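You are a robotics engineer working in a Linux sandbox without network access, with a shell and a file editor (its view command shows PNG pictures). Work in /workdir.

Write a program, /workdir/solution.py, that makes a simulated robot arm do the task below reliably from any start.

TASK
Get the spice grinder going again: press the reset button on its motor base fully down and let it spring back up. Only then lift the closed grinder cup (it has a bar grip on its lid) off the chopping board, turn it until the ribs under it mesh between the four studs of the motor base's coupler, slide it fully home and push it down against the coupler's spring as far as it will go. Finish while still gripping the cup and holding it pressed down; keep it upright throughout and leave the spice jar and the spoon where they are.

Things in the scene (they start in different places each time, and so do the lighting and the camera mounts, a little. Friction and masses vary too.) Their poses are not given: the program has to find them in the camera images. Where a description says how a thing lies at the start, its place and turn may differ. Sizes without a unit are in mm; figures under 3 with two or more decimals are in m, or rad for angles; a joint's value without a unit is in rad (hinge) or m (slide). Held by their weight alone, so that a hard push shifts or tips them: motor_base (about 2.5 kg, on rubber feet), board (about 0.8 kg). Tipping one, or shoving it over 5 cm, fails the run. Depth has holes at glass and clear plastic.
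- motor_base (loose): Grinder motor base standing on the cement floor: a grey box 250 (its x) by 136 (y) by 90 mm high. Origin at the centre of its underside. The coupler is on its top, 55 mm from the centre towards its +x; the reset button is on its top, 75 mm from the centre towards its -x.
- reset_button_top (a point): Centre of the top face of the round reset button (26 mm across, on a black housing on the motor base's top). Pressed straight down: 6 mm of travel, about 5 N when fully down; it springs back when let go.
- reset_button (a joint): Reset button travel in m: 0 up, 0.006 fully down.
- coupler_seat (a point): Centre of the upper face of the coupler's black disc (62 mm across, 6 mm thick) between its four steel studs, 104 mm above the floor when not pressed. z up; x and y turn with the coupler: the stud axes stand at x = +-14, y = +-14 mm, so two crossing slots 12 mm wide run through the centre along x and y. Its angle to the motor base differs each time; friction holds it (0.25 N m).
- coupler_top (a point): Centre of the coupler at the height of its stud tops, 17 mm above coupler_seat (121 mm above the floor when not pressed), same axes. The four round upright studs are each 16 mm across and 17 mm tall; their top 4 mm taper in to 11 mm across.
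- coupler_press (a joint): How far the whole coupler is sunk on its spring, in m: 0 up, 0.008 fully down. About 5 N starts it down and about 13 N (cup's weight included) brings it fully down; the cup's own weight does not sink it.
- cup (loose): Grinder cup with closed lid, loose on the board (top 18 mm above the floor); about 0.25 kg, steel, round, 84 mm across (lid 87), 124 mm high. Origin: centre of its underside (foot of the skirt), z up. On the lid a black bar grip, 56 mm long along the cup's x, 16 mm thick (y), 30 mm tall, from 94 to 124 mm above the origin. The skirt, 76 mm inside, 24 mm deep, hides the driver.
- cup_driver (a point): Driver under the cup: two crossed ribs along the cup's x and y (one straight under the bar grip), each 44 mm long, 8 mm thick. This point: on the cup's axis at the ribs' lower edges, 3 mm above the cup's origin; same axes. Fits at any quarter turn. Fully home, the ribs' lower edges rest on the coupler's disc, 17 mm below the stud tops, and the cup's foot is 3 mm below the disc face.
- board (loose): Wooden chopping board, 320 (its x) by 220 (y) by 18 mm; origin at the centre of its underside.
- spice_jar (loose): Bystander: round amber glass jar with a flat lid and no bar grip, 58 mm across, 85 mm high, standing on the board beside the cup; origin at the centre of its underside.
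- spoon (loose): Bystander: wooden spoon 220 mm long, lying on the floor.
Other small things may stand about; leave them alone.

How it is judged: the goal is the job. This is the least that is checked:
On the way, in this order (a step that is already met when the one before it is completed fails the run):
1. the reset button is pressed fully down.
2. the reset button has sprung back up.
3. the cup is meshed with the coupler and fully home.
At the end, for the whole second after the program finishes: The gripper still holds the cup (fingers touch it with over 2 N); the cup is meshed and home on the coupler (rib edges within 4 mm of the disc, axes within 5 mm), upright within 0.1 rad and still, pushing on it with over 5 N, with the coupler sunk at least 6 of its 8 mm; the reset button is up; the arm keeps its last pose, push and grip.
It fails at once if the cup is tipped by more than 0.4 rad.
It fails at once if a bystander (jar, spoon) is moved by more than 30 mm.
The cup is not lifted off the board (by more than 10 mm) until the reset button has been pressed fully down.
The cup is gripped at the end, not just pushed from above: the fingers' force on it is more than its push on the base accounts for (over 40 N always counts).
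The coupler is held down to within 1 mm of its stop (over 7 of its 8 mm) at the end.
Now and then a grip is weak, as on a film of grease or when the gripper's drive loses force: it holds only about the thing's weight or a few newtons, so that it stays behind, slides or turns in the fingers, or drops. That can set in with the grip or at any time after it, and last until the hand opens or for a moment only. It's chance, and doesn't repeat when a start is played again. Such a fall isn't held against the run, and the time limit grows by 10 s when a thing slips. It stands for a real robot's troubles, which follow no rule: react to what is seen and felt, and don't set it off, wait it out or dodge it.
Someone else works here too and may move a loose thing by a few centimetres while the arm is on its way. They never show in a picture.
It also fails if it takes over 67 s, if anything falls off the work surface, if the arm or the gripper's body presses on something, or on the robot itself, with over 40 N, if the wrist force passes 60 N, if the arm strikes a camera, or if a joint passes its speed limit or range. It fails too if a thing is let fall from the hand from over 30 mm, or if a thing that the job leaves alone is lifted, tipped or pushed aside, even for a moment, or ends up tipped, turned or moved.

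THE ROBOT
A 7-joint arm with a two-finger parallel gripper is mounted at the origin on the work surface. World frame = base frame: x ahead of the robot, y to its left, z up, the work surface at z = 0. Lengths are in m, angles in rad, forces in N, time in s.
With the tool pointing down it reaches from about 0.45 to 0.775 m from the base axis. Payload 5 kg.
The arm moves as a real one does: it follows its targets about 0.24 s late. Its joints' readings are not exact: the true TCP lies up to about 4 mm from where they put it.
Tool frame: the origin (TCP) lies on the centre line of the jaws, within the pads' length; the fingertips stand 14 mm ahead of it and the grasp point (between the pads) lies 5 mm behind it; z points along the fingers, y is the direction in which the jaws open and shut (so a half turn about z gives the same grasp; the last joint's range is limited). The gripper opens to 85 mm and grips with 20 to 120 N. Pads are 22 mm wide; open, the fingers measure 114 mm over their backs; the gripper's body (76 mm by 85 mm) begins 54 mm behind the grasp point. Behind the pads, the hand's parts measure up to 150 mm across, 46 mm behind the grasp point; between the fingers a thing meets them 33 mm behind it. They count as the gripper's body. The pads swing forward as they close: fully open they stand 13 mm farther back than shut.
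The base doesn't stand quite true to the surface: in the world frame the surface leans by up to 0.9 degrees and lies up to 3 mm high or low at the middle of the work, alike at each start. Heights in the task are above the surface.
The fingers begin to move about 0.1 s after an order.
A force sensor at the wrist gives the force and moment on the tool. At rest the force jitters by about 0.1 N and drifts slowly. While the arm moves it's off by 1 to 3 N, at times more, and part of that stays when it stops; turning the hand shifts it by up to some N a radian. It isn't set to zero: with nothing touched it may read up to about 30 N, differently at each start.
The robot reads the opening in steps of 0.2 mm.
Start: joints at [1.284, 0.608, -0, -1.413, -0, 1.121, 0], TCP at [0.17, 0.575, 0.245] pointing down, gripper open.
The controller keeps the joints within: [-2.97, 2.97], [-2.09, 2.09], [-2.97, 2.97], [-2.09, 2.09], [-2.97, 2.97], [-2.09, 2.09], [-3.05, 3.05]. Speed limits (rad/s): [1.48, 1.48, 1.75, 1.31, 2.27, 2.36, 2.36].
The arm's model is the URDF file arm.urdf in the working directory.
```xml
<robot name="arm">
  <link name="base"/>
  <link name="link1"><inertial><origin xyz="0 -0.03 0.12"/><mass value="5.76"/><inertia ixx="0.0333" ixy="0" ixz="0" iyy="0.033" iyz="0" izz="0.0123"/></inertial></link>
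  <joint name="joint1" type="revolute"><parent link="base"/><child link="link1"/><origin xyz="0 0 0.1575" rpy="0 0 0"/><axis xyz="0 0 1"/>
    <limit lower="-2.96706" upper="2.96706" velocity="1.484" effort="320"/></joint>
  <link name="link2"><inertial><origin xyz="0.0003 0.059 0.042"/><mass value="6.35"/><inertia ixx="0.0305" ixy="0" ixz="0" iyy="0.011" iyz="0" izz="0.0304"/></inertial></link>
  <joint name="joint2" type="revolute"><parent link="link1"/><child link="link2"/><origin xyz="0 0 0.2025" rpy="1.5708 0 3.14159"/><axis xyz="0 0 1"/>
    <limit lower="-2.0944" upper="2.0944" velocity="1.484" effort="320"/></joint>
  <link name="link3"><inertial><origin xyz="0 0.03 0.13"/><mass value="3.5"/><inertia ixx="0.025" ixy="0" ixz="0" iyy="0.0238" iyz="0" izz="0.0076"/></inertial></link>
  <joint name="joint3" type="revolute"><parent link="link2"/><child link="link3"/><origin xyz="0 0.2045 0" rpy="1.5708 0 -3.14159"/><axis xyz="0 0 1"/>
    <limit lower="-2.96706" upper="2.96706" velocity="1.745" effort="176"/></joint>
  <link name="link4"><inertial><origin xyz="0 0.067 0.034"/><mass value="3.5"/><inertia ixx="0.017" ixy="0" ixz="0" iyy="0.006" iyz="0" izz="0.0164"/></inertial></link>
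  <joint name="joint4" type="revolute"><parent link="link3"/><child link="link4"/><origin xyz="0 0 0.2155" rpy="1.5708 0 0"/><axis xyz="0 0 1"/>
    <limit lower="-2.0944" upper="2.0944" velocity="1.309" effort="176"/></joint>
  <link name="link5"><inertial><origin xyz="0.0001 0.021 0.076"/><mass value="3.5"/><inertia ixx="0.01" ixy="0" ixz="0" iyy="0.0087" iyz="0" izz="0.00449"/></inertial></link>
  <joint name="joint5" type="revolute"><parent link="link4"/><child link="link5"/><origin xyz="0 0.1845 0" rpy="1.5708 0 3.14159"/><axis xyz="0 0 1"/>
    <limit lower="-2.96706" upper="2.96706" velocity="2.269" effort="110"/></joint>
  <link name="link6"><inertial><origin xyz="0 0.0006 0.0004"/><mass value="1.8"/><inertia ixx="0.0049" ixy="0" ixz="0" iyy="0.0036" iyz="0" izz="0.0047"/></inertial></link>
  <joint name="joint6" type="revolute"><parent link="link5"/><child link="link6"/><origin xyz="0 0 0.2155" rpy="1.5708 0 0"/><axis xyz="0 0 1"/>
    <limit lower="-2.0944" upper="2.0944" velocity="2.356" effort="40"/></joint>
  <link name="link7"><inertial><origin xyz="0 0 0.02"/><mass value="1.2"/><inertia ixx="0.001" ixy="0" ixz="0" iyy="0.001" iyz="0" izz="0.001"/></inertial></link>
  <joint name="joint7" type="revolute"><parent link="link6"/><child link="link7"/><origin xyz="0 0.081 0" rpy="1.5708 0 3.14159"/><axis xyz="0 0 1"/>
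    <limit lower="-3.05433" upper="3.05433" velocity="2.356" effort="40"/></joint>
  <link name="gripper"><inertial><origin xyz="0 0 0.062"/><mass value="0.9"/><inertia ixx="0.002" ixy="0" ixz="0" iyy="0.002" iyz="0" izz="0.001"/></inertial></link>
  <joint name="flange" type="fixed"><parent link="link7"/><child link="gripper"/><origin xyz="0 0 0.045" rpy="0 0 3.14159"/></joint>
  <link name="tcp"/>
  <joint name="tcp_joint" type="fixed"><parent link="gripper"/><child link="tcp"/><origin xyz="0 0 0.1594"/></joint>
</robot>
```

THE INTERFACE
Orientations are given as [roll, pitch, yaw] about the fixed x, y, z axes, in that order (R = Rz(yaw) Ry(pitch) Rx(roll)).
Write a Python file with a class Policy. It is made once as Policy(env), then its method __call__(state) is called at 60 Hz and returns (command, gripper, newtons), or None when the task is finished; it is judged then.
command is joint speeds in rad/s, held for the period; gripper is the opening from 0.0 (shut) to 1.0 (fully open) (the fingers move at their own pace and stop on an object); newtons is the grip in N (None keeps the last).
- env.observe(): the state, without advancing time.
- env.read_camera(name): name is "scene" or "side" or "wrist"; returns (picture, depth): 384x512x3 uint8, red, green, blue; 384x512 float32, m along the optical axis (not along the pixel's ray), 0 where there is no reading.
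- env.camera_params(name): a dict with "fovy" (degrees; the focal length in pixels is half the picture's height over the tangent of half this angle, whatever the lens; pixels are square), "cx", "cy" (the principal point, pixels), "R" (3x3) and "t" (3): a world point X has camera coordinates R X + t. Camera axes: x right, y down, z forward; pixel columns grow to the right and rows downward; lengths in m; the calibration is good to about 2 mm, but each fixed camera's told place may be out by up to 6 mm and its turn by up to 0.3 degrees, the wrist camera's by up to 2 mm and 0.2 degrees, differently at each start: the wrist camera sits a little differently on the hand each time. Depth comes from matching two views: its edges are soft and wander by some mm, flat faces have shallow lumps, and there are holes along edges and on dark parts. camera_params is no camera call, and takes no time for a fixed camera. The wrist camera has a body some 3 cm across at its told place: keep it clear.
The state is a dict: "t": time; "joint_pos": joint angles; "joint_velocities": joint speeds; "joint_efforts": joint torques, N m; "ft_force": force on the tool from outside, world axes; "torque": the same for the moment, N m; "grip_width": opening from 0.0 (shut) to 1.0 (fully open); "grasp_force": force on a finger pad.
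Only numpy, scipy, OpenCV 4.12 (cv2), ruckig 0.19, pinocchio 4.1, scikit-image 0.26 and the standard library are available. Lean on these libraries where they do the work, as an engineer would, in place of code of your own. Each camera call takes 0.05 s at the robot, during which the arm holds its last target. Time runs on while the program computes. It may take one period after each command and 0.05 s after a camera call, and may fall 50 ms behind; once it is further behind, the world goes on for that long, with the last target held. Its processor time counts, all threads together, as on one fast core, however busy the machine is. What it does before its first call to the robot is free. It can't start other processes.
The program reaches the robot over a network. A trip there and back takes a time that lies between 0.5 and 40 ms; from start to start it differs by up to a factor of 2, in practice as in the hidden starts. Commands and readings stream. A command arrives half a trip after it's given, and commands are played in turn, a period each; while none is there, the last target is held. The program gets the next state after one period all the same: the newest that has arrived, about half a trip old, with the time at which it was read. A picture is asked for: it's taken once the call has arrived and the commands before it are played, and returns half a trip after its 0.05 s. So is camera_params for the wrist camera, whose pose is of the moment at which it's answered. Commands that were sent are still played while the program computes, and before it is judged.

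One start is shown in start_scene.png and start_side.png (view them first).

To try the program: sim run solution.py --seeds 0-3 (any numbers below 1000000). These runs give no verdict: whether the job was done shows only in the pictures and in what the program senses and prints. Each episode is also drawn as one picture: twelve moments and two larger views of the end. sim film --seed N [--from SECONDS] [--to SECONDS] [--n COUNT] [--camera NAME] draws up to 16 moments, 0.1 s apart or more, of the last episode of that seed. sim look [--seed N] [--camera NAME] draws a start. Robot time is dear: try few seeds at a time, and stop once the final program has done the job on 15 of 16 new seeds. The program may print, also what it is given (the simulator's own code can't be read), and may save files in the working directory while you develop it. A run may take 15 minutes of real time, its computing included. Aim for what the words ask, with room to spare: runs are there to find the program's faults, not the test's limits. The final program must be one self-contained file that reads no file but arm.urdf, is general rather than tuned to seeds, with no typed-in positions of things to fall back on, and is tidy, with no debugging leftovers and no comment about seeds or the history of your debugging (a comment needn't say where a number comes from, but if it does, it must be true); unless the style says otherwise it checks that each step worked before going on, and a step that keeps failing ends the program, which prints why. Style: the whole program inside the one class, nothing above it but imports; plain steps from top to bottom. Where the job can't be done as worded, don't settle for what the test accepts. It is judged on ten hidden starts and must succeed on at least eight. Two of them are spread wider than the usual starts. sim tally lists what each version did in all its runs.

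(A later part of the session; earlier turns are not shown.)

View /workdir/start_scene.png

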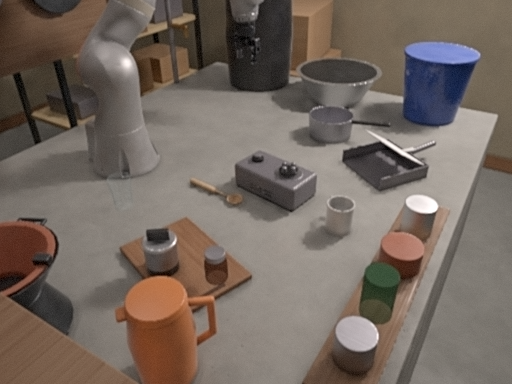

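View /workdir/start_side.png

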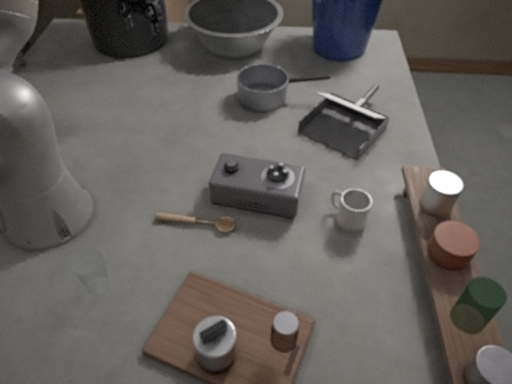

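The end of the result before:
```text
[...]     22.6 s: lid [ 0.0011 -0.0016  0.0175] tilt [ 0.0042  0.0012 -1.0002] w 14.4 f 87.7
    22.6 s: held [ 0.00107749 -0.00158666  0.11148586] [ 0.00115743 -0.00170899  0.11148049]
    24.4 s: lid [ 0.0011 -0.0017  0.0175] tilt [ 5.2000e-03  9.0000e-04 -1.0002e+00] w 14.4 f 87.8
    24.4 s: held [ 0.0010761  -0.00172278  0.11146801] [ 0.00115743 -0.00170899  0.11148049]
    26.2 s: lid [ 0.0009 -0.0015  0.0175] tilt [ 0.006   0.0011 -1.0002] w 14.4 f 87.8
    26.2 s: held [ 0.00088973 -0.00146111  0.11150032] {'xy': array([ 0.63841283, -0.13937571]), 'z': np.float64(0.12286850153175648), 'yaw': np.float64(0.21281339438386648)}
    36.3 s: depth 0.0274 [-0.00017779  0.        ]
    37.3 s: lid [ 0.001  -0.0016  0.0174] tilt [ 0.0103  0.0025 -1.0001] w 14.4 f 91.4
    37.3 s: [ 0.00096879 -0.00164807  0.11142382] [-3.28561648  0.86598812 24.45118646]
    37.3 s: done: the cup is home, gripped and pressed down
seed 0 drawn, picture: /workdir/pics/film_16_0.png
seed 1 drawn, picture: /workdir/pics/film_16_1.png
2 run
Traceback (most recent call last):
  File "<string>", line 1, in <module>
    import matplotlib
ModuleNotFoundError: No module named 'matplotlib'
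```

```bash
cd /workdir; cat > lg.py <<'E'
import pickle,sys,glob,numpy as np
np.set_printoptions(precision=2,suppress=True,linewidth=200)
L,S=pickle.load(open(glob.glob(f'data/run_{sys.argv[1]}.pkl')[0],'rb'))
a,b,n=map(float,sys.argv[2:5]);M=L[(L[:,0]>=a)&(L[:,0]<=b)][::int(n)]
for r in M: print(f"{r[0]:.2f} zc {r[3]*1e3:.2f} zm {r[7]*1e3:.2f} dxy {(r[1:3]-M[0,1:3])*1e3} F {r[9:12]-M[0,9:12]} M {r[12:15]-M[0,12:15]} w {r[15]*85:.1f} g {r[16]:.1f}")
E
python3 lg.py 19026_687 6.3 11.6 9; echo; python3 lg.py 19026_687 18.5 23 9; echo;  python3 lg.py 19026_687 27 36 12
```

View /workdir/pics/film_16_0.png

```text
6.31 zc 128.58 zm 129.47 dxy [0. 0.] F [0. 0. 0.] M [0. 0. 0.] w 0.0 g 0.0
6.46 zc 128.04 zm 128.94 dxy [0. 0.] F [0.14 0.   0.06] M [-0.  0. -0.] w 0.0 g 0.0
6.61 zc 127.49 zm 128.42 dxy [0. 0.] F [0.16 0.16 0.05] M [-0.   -0.   -0.01] w 0.0 g 0.0
6.76 zc 126.95 zm 127.86 dxy [0. 0.] F [0.08 0.13 0.25] M [0.   0.01 0.  ] w 0.0 g 0.0
6.91 zc 126.41 zm 127.31 dxy [0. 0.] F [-0.1   0.29  0.18] M [0.01 0.   0.  ] w 0.0 g 0.0
7.06 zc 125.87 zm 126.78 dxy [0. 0.] F [0.03 0.15 0.14] M [ 0.01  0.01 -0.  ] w 0.0 g 0.0
7.21 zc 125.33 zm 126.25 dxy [0. 0.] F [-0.06  0.19  0.21] M [ 0.01  0.01 -0.  ] w 0.0 g 0.0
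7.36 zc 124.79 zm 125.70 dxy [0. 0.] F [0.18 0.06 0.1 ] M [ 0.01 -0.   -0.  ] w 0.0 g 0.0
7.51 zc 124.24 zm 125.17 dxy [0. 0.] F [0.11 0.22 0.05] M [0.01 0.   0.  ] w 0.0 g 0.0
7.66 zc 123.70 zm 124.60 dxy [0. 0.] F [0.26 0.24 0.1 ] M [ 0.01  0.   -0.  ] w 0.0 g 0.0
7.81 zc 123.15 zm 124.07 dxy [0. 0.] F [ 0.38  0.18 -0.01] M [ 0.01 -0.   -0.  ] w 0.0 g 0.0
7.96 zc 122.63 zm 123.56 dxy [0. 0.] F [-0.07  0.02  1.55] M [-0.04  0.07 -0.01] w 0.0 g 0.7
8.11 zc 122.15 zm 123.02 dxy [0. 0.] F [ 0.01 -0.07  1.86] M [-0.05  0.09 -0.01] w 0.0 g 0.8
8.26 zc 121.70 zm 122.54 dxy [0. 0.] F [-0.01 -0.2   2.24] M [-0.07  0.1  -0.01] w 0.0 g 1.0
8.41 zc 121.26 zm 122.06 dxy [0. 0.] F [-0.45 -0.35  2.53] M [-0.09  0.12 -0.01] w 0.0 g 1.1
8.56 zc 120.83 zm 121.61 dxy [0. 0.] F [-0.34 -0.29  2.82] M [-0.1   0.14  0.  ] w 0.0 g 1.2
8.71 zc 120.40 zm 121.19 dxy [0. 0.] F [-0.48 -0.57  3.03] M [-0.12  0.16 -0.01] w 0.0 g 1.4
8.86 zc 119.99 zm 120.77 dxy [0. 0.] F [-0.6  -0.51  3.1 ] M [-0.14  0.17 -0.01] w 0.0 g 1.5
9.01 zc 119.60 zm 120.36 dxy [0. 0.] F [-0.7  -0.57  3.54] M [-0.15  0.18 -0.  ] w 0.0 g 1.6
9.16 zc 119.21 zm 119.97 dxy [0. 0.] F [-0.73 -0.62  3.75] M [-0.16  0.19 -0.01] w 0.0 g 1.7
9.31 zc 118.84 zm 119.57 dxy [0. 0.] F [-0.86 -0.91  4.03] M [-0.18  0.21 -0.02] w 0.0 g 1.8
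9.46 zc 118.47 zm 119.19 dxy [0. 0.] F [-0.9  -0.78  4.22] M [-0.19  0.22 -0.01] w 0.0 g 1.9
9.61 zc 118.12 zm 118.84 dxy [0. 0.] F [-0.82 -0.95  4.45] M [-0.2   0.23 -0.01] w 0.0 g 2.1
9.76 zc 117.77 zm 118.49 dxy [0. 0.] F [-1.   -1.11  4.6 ] M [-0.21  0.24 -0.01] w 0.0 g 2.2
9.91 zc 117.43 zm 118.12 dxy [0. 0.] F [-1.14 -1.12  4.87] M [-0.23  0.25 -0.01] w 0.0 g 2.3
10.06 zc 117.10 zm 117.77 dxy [0. 0.] F [-0.95 -0.94  5.08] M [-0.24  0.27 -0.01] w 0.0 g 2.4
10.21 zc 116.85 zm 117.53 dxy [-0.  0.] F [-2.05 -1.33  9.06] M [-0.31  0.47 -0.01] w 0.0 g 4.4
10.36 zc 116.85 zm 117.36 dxy [-0.05 -0.  ] F [-3.34 -1.97 14.31] M [-0.42  0.77 -0.02] w 0.0 g 6.9
10.51 zc 117.00 zm 117.34 dxy [-0.11 -0.02] F [-3.7  -1.95 16.08] M [-0.46  0.85 -0.01] w 0.0 g 7.8
10.66 zc 117.15 zm 117.36 dxy [-0.17 -0.03] F [-2.91 -2.03 14.74] M [-0.43  0.7  -0.02] w 0.0 g 7.2
10.81 zc 117.20 zm 117.42 dxy [-0.21 -0.04] F [-2.29 -1.76 12.46] M [-0.39  0.53 -0.02] w 0.0 g 6.0
10.96 zc 117.17 zm 117.48 dxy [-0.22 -0.04] F [-1.58 -1.57 10.71] M [-0.35  0.37 -0.01] w 0.0 g 5.2
11.11 zc 117.82 zm 117.48 dxy [-0.22 -0.04] F [-1.4  -1.45 10.43] M [-0.34  0.31 -0.  ] w 0.0 g 5.0
11.26 zc 123.92 zm 117.82 dxy [-0.2  -0.04] F [ 0.2  -1.14  4.69] M [-0.21 -0.05  0.  ] w 0.0 g 2.3
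11.41 zc 136.87 zm 121.30 dxy [-0.16 -0.03] F [ 1.08 -0.58  1.83] M [-0.06 -0.18 -0.  ] w 0.0 g 1.3
11.56 zc 152.59 zm 129.99 dxy [-0.11 -0.02] F [-0.15 -0.05 -0.2 ] M [ 0.01  0.01 -0.01] w 0.0 g 0.0

18.51 zc 132.45 zm 132.75 dxy [0. 0.] F [0. 0. 0.] M [0. 0. 0.] w 85.0 g 0.0
18.72 zc 132.45 zm 132.50 dxy [0. 0.] F [ 0.04 -0.04 -0.04] M [0. 0. 0.] w 85.0 g 0.0
18.87 zc 132.45 zm 132.49 dxy [0. 0.] F [ 0.12 -0.04 -0.11] M [ 0.    0.01 -0.  ] w 70.6 g 0.0
19.02 zc 132.45 zm 132.45 dxy [0. 0.] F [ 0.11 -0.16 -0.1 ] M [-0.  0. -0.] w 48.9 g 0.0
19.17 zc 132.45 zm 132.45 dxy [0. 0.] F [ 0.24  0.02 -0.1 ] M [0.01 0.01 0.  ] w 25.4 g 0.0
19.32 zc 132.45 zm 132.63 dxy [0. 0.] F [-2.14  1.53 11.05] M [ 0.14  0.51 -0.01] w 14.4 g 87.7
19.47 zc 132.45 zm 132.63 dxy [0. 0.] F [-2.32  1.5  11.13] M [ 0.15  0.52 -0.  ] w 14.4 g 87.7
19.62 zc 132.45 zm 132.63 dxy [0. 0.] F [-2.16  1.54 11.16] M [ 0.15  0.52 -0.01] w 14.4 g 87.7
19.77 zc 132.45 zm 132.63 dxy [0. 0.] F [-2.11  1.55 11.08] M [ 0.15  0.52 -0.01] w 14.4 g 87.7
19.98 zc 132.86 zm 132.63 dxy [0. 0.] F [-2.2   1.42 11.07] M [ 0.14  0.52 -0.01] w 14.4 g 87.7
20.12 zc 139.38 zm 132.85 dxy [0. 0.] F [ 0.01 -0.08 -2.89] M [-0.    0.01 -0.  ] w 14.4 g 87.7
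20.27 zc 146.71 zm 136.29 dxy [0. 0.] F [ 0.17 -0.32 -3.  ] M [-0.    0.01 -0.  ] w 14.4 g 87.8
20.43 zc 147.45 zm 142.10 dxy [0. 0.] F [ 0.19  0.02 -2.3 ] M [ 0. -0.  0.] w 14.4 g 87.8
20.57 zc 147.45 zm 145.53 dxy [0. 0.] F [ 0.35  0.04 -2.31] M [-0.    0.01  0.01] w 14.4 g 87.8
20.73 zc 147.45 zm 146.80 dxy [0. 0.] F [ 0.1   0.25 -2.6 ] M [ 0.01 -0.    0.  ] w 14.4 g 87.8
20.88 zc 147.45 zm 147.21 dxy [0. 0.] F [ 0.24  0.03 -2.4 ] M [ 0.    0.01 -0.  ] w 14.4 g 87.8
21.07 zc 147.86 zm 147.36 dxy [0. 0.] F [ 0.25  0.22 -2.61] M [0.01 0.   0.  ] w 14.4 g 87.8
21.23 zc 155.46 zm 147.78 dxy [0. 0.] F [ 0.44  0.01 -2.88] M [0.01 0.01 0.  ] w 14.4 g 87.8
21.38 zc 174.73 zm 152.10 dxy [0. 0.] F [-0.11  0.23 -3.12] M [0.01 0.01 0.01] w 14.4 g 87.8
21.52 zc 200.68 zm 164.77 dxy [0. 0.] F [-0.46  0.51 -3.46] M [0.02 0.02 0.  ] w 14.4 g 87.8
21.68 zc 226.93 zm 185.29 dxy [0. 0.] F [-0.15  0.3  -2.97] M [ 0. -0. -0.] w 14.4 g 87.8
21.82 zc 252.39 zm 209.56 dxy [0. 0.] F [ 0.79  0.08 -2.79] M [ 0.    0.01 -0.01] w 14.4 g 87.8
21.98 zc 269.42 zm 234.54 dxy [0. 0.] F [-0.29  0.09 -1.78] M [0.01 0.01 0.  ] w 14.4 g 87.8
22.12 zc 274.89 zm 255.34 dxy [0. 0.] F [ 0.11 -0.23 -1.49] M [ 0.01  0.01 -0.01] w 14.4 g 87.8
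22.27 zc 275.00 zm 267.57 dxy [0. 0.] F [-0.17  0.17 -1.7 ] M [0.01 0.01 0.  ] w 14.4 g 87.8
22.43 zc 275.00 zm 272.47 dxy [0. 0.] F [ 0.26  0.37 -2.13] M [0.01 0.01 0.  ] w 14.4 g 87.8
22.57 zc 275.00 zm 274.15 dxy [0. 0.] F [-0.01  0.27 -2.33] M [ 0.01  0.   -0.  ] w 14.4 g 87.8
22.73 zc 275.00 zm 274.71 dxy [0. 0.] F [ 0.07  0.02 -2.65] M [0.01 0.   0.  ] w 14.4 g 87.8
22.93 zc 275.00 zm 274.88 dxy [3.13 2.64] F [ 0.01  0.26 -2.61] M [ 0.01  0.01 -0.  ] w 14.4 g 87.8

27.00 zc 234.33 zm 234.96 dxy [0. 0.] F [0. 0. 0.] M [0. 0. 0.] w 14.4 g 87.9
27.20 zc 234.33 zm 234.37 dxy [0. 0.] F [ 0.18 -0.17 -0.05] M [ 0.   -0.01  0.  ] w 14.4 g 87.9
27.40 zc 234.33 zm 234.23 dxy [0. 0.] F [ 0.39 -0.08 -0.09] M [ 0.01 -0.01 -0.01] w 14.4 g 87.9
27.60 zc 233.33 zm 234.08 dxy [0. 0.] F [ 0.33 -0.06  0.02] M [ 0.01 -0.01 -0.  ] w 14.4 g 87.9
27.80 zc 232.33 zm 233.37 dxy [0. 0.] F [ 0.29  0.01 -0.02] M [ 0.01 -0.01 -0.  ] w 14.4 g 87.9
28.00 zc 231.33 zm 232.46 dxy [0. 0.] F [ 0.15 -0.01  0.04] M [0. 0. 0.] w 14.4 g 87.9
28.20 zc 230.33 zm 231.47 dxy [0. 0.] F [ 0.07  0.02 -0.19] M [ 0. -0. -0.] w 14.4 g 87.9
28.40 zc 229.33 zm 230.49 dxy [0. 0.] F [ 0.2  -0.02  0.1 ] M [ 0.01 -0.01  0.  ] w 14.4 g 87.9
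28.60 zc 228.33 zm 229.48 dxy [0. 0.] F [ 0.48  0.01 -0.14] M [ 0.01 -0.01 -0.01] w 14.4 g 87.9
28.80 zc 227.33 zm 228.49 dxy [0. 0.] F [0.45 0.06 0.05] M [ 0.01 -0.01 -0.  ] w 14.4 g 87.9
29.00 zc 226.33 zm 227.47 dxy [0. 0.] F [0.53 0.02 0.13] M [ 0.   -0.01 -0.  ] w 14.4 g 87.9
29.20 zc 225.33 zm 226.47 dxy [0. 0.] F [ 0.28 -0.23  0.11] M [ 0.01 -0.01  0.01] w 14.4 g 87.9
29.40 zc 224.33 zm 225.47 dxy [0. 0.] F [ 0.22 -0.14  0.04] M [0.01 0.01 0.  ] w 14.4 g 87.9
29.60 zc 223.33 zm 224.46 dxy [0. 0.] F [ 0.14 -0.   -0.17] M [0.01 0.   0.  ] w 14.4 g 87.9
29.80 zc 222.33 zm 223.50 dxy [0. 0.] F [ 0.16  0.09 -0.03] M [ 0.01 -0.01 -0.  ] w 14.4 g 87.9
30.00 zc 221.33 zm 222.46 dxy [0. 0.] F [ 0.22  0.09 -0.17] M [ 0.01 -0.    0.  ] w 14.4 g 87.9
30.20 zc 220.33 zm 221.49 dxy [0. 0.] F [ 0.29 -0.01 -0.03] M [ 0. -0. -0.] w 14.4 g 87.9
30.40 zc 219.33 zm 220.48 dxy [0. 0.] F [0.46 0.05 0.01] M [ 0.   -0.    0.01] w 14.4 g 87.9
30.60 zc 218.33 zm 219.46 dxy [0. 0.] F [ 0.48 -0.17  0.17] M [ 0.   -0.01 -0.  ] w 14.4 g 87.9
30.80 zc 217.33 zm 218.48 dxy [0. 0.] F [ 0.29  0.03 -0.01] M [ 0.   -0.01  0.  ] w 14.4 g 87.9
31.00 zc 216.33 zm 217.47 dxy [0. 0.] F [ 0.23 -0.1   0.3 ] M [-0.01 -0.01  0.  ] w 14.4 g 87.9
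31.20 zc 215.33 zm 216.49 dxy [0. 0.] F [ 0.4  -0.01  0.22] M [ 0.   -0.02 -0.  ] w 14.4 g 87.9
31.40 zc 214.33 zm 215.48 dxy [0. 0.] F [ 0.36 -0.08  0.13] M [-0.   -0.01  0.  ] w 14.4 g 87.9
31.60 zc 213.33 zm 214.48 dxy [0. 0.] F [ 0.32 -0.18  0.08] M [ 0.   -0.01  0.  ] w 14.4 g 87.9
31.80 zc 212.33 zm 213.46 dxy [0. 0.] F [ 0.36 -0.16  0.22] M [ 0.   -0.01 -0.01] w 14.4 g 87.9
32.00 zc 211.33 zm 212.49 dxy [0. 0.] F [ 0.45 -0.02  0.08] M [-0.   -0.01 -0.  ] w 14.4 g 87.9
32.20 zc 210.36 zm 211.72 dxy [0. 0.] F [-0.4  -0.38  5.88] M [-0.15  0.22 -0.01] w 14.4 g 88.7
32.40 zc 209.42 zm 210.79 dxy [0. 0.] F [-0.62 -0.18  6.8 ] M [-0.16  0.26 -0.01] w 14.4 g 88.9
32.60 zc 208.54 zm 209.88 dxy [0. 0.] F [-0.82 -0.6   7.77] M [-0.2   0.3  -0.01] w 14.4 g 89.0
32.80 zc 207.72 zm 209.05 dxy [0. 0.] F [-0.9  -0.64  8.49] M [-0.22  0.34 -0.02] w 14.4 g 89.1
33.00 zc 206.95 zm 208.23 dxy [-0.  0.] F [-1.17 -0.68  9.6 ] M [-0.24  0.36 -0.01] w 14.4 g 89.2
33.20 zc 206.23 zm 207.49 dxy [-0.  0.] F [-1.14 -0.7  10.21] M [-0.26  0.39 -0.01] w 14.4 g 89.3
33.40 zc 205.55 zm 206.80 dxy [-0.  0.] F [-1.15 -0.54 10.81] M [-0.27  0.42 -0.02] w 14.4 g 89.4
33.60 zc 204.91 zm 206.14 dxy [-0.  0.] F [-1.1  -0.81 11.3 ] M [-0.29  0.44 -0.02] w 14.4 g 89.5
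33.80 zc 204.30 zm 205.51 dxy [-0.01  0.  ] F [-1.18 -0.76 11.99] M [-0.31  0.47 -0.01] w 14.4 g 89.6
34.00 zc 203.73 zm 204.92 dxy [-0.02  0.  ] F [-1.34 -0.99 12.74] M [-0.33  0.5  -0.02] w 14.4 g 89.7
34.20 zc 203.19 zm 204.35 dxy [-0.03  0.  ] F [-1.46 -0.86 13.07] M [-0.33  0.5  -0.02] w 14.4 g 89.8
34.40 zc 202.77 zm 203.96 dxy [-0.05  0.  ] F [-1.91 -1.04 18.2 ] M [-0.4   0.67 -0.02] w 14.4 g 90.5
34.60 zc 202.76 zm 203.84 dxy [-0.1  0. ] F [-2.82 -1.24 23.87] M [-0.49  0.9  -0.02] w 14.4 g 91.3
34.80 zc 202.84 zm 203.85 dxy [-0.13  0.  ] F [-2.89 -1.13 24.66] M [-0.49  0.9  -0.02] w 14.4 g 91.5
35.00 zc 202.84 zm 203.85 dxy [-0.13  0.  ] F [-2.7  -1.13 24.28] M [-0.46  0.86 -0.02] w 14.4 g 91.4
35.20 zc 202.84 zm 203.85 dxy [-0.13  0.  ] F [-2.7  -1.07 24.23] M [-0.45  0.85 -0.03] w 14.4 g 91.4
35.40 zc 202.84 zm 203.86 dxy [-0.13  0.  ] F [-2.64 -1.16 24.19] M [-0.45  0.85 -0.03] w 14.4 g 91.4
35.60 zc 202.84 zm 203.85 dxy [-0.13  0.  ] F [-2.68 -1.12 24.29] M [-0.45  0.84 -0.02] w 14.4 g 91.4
```

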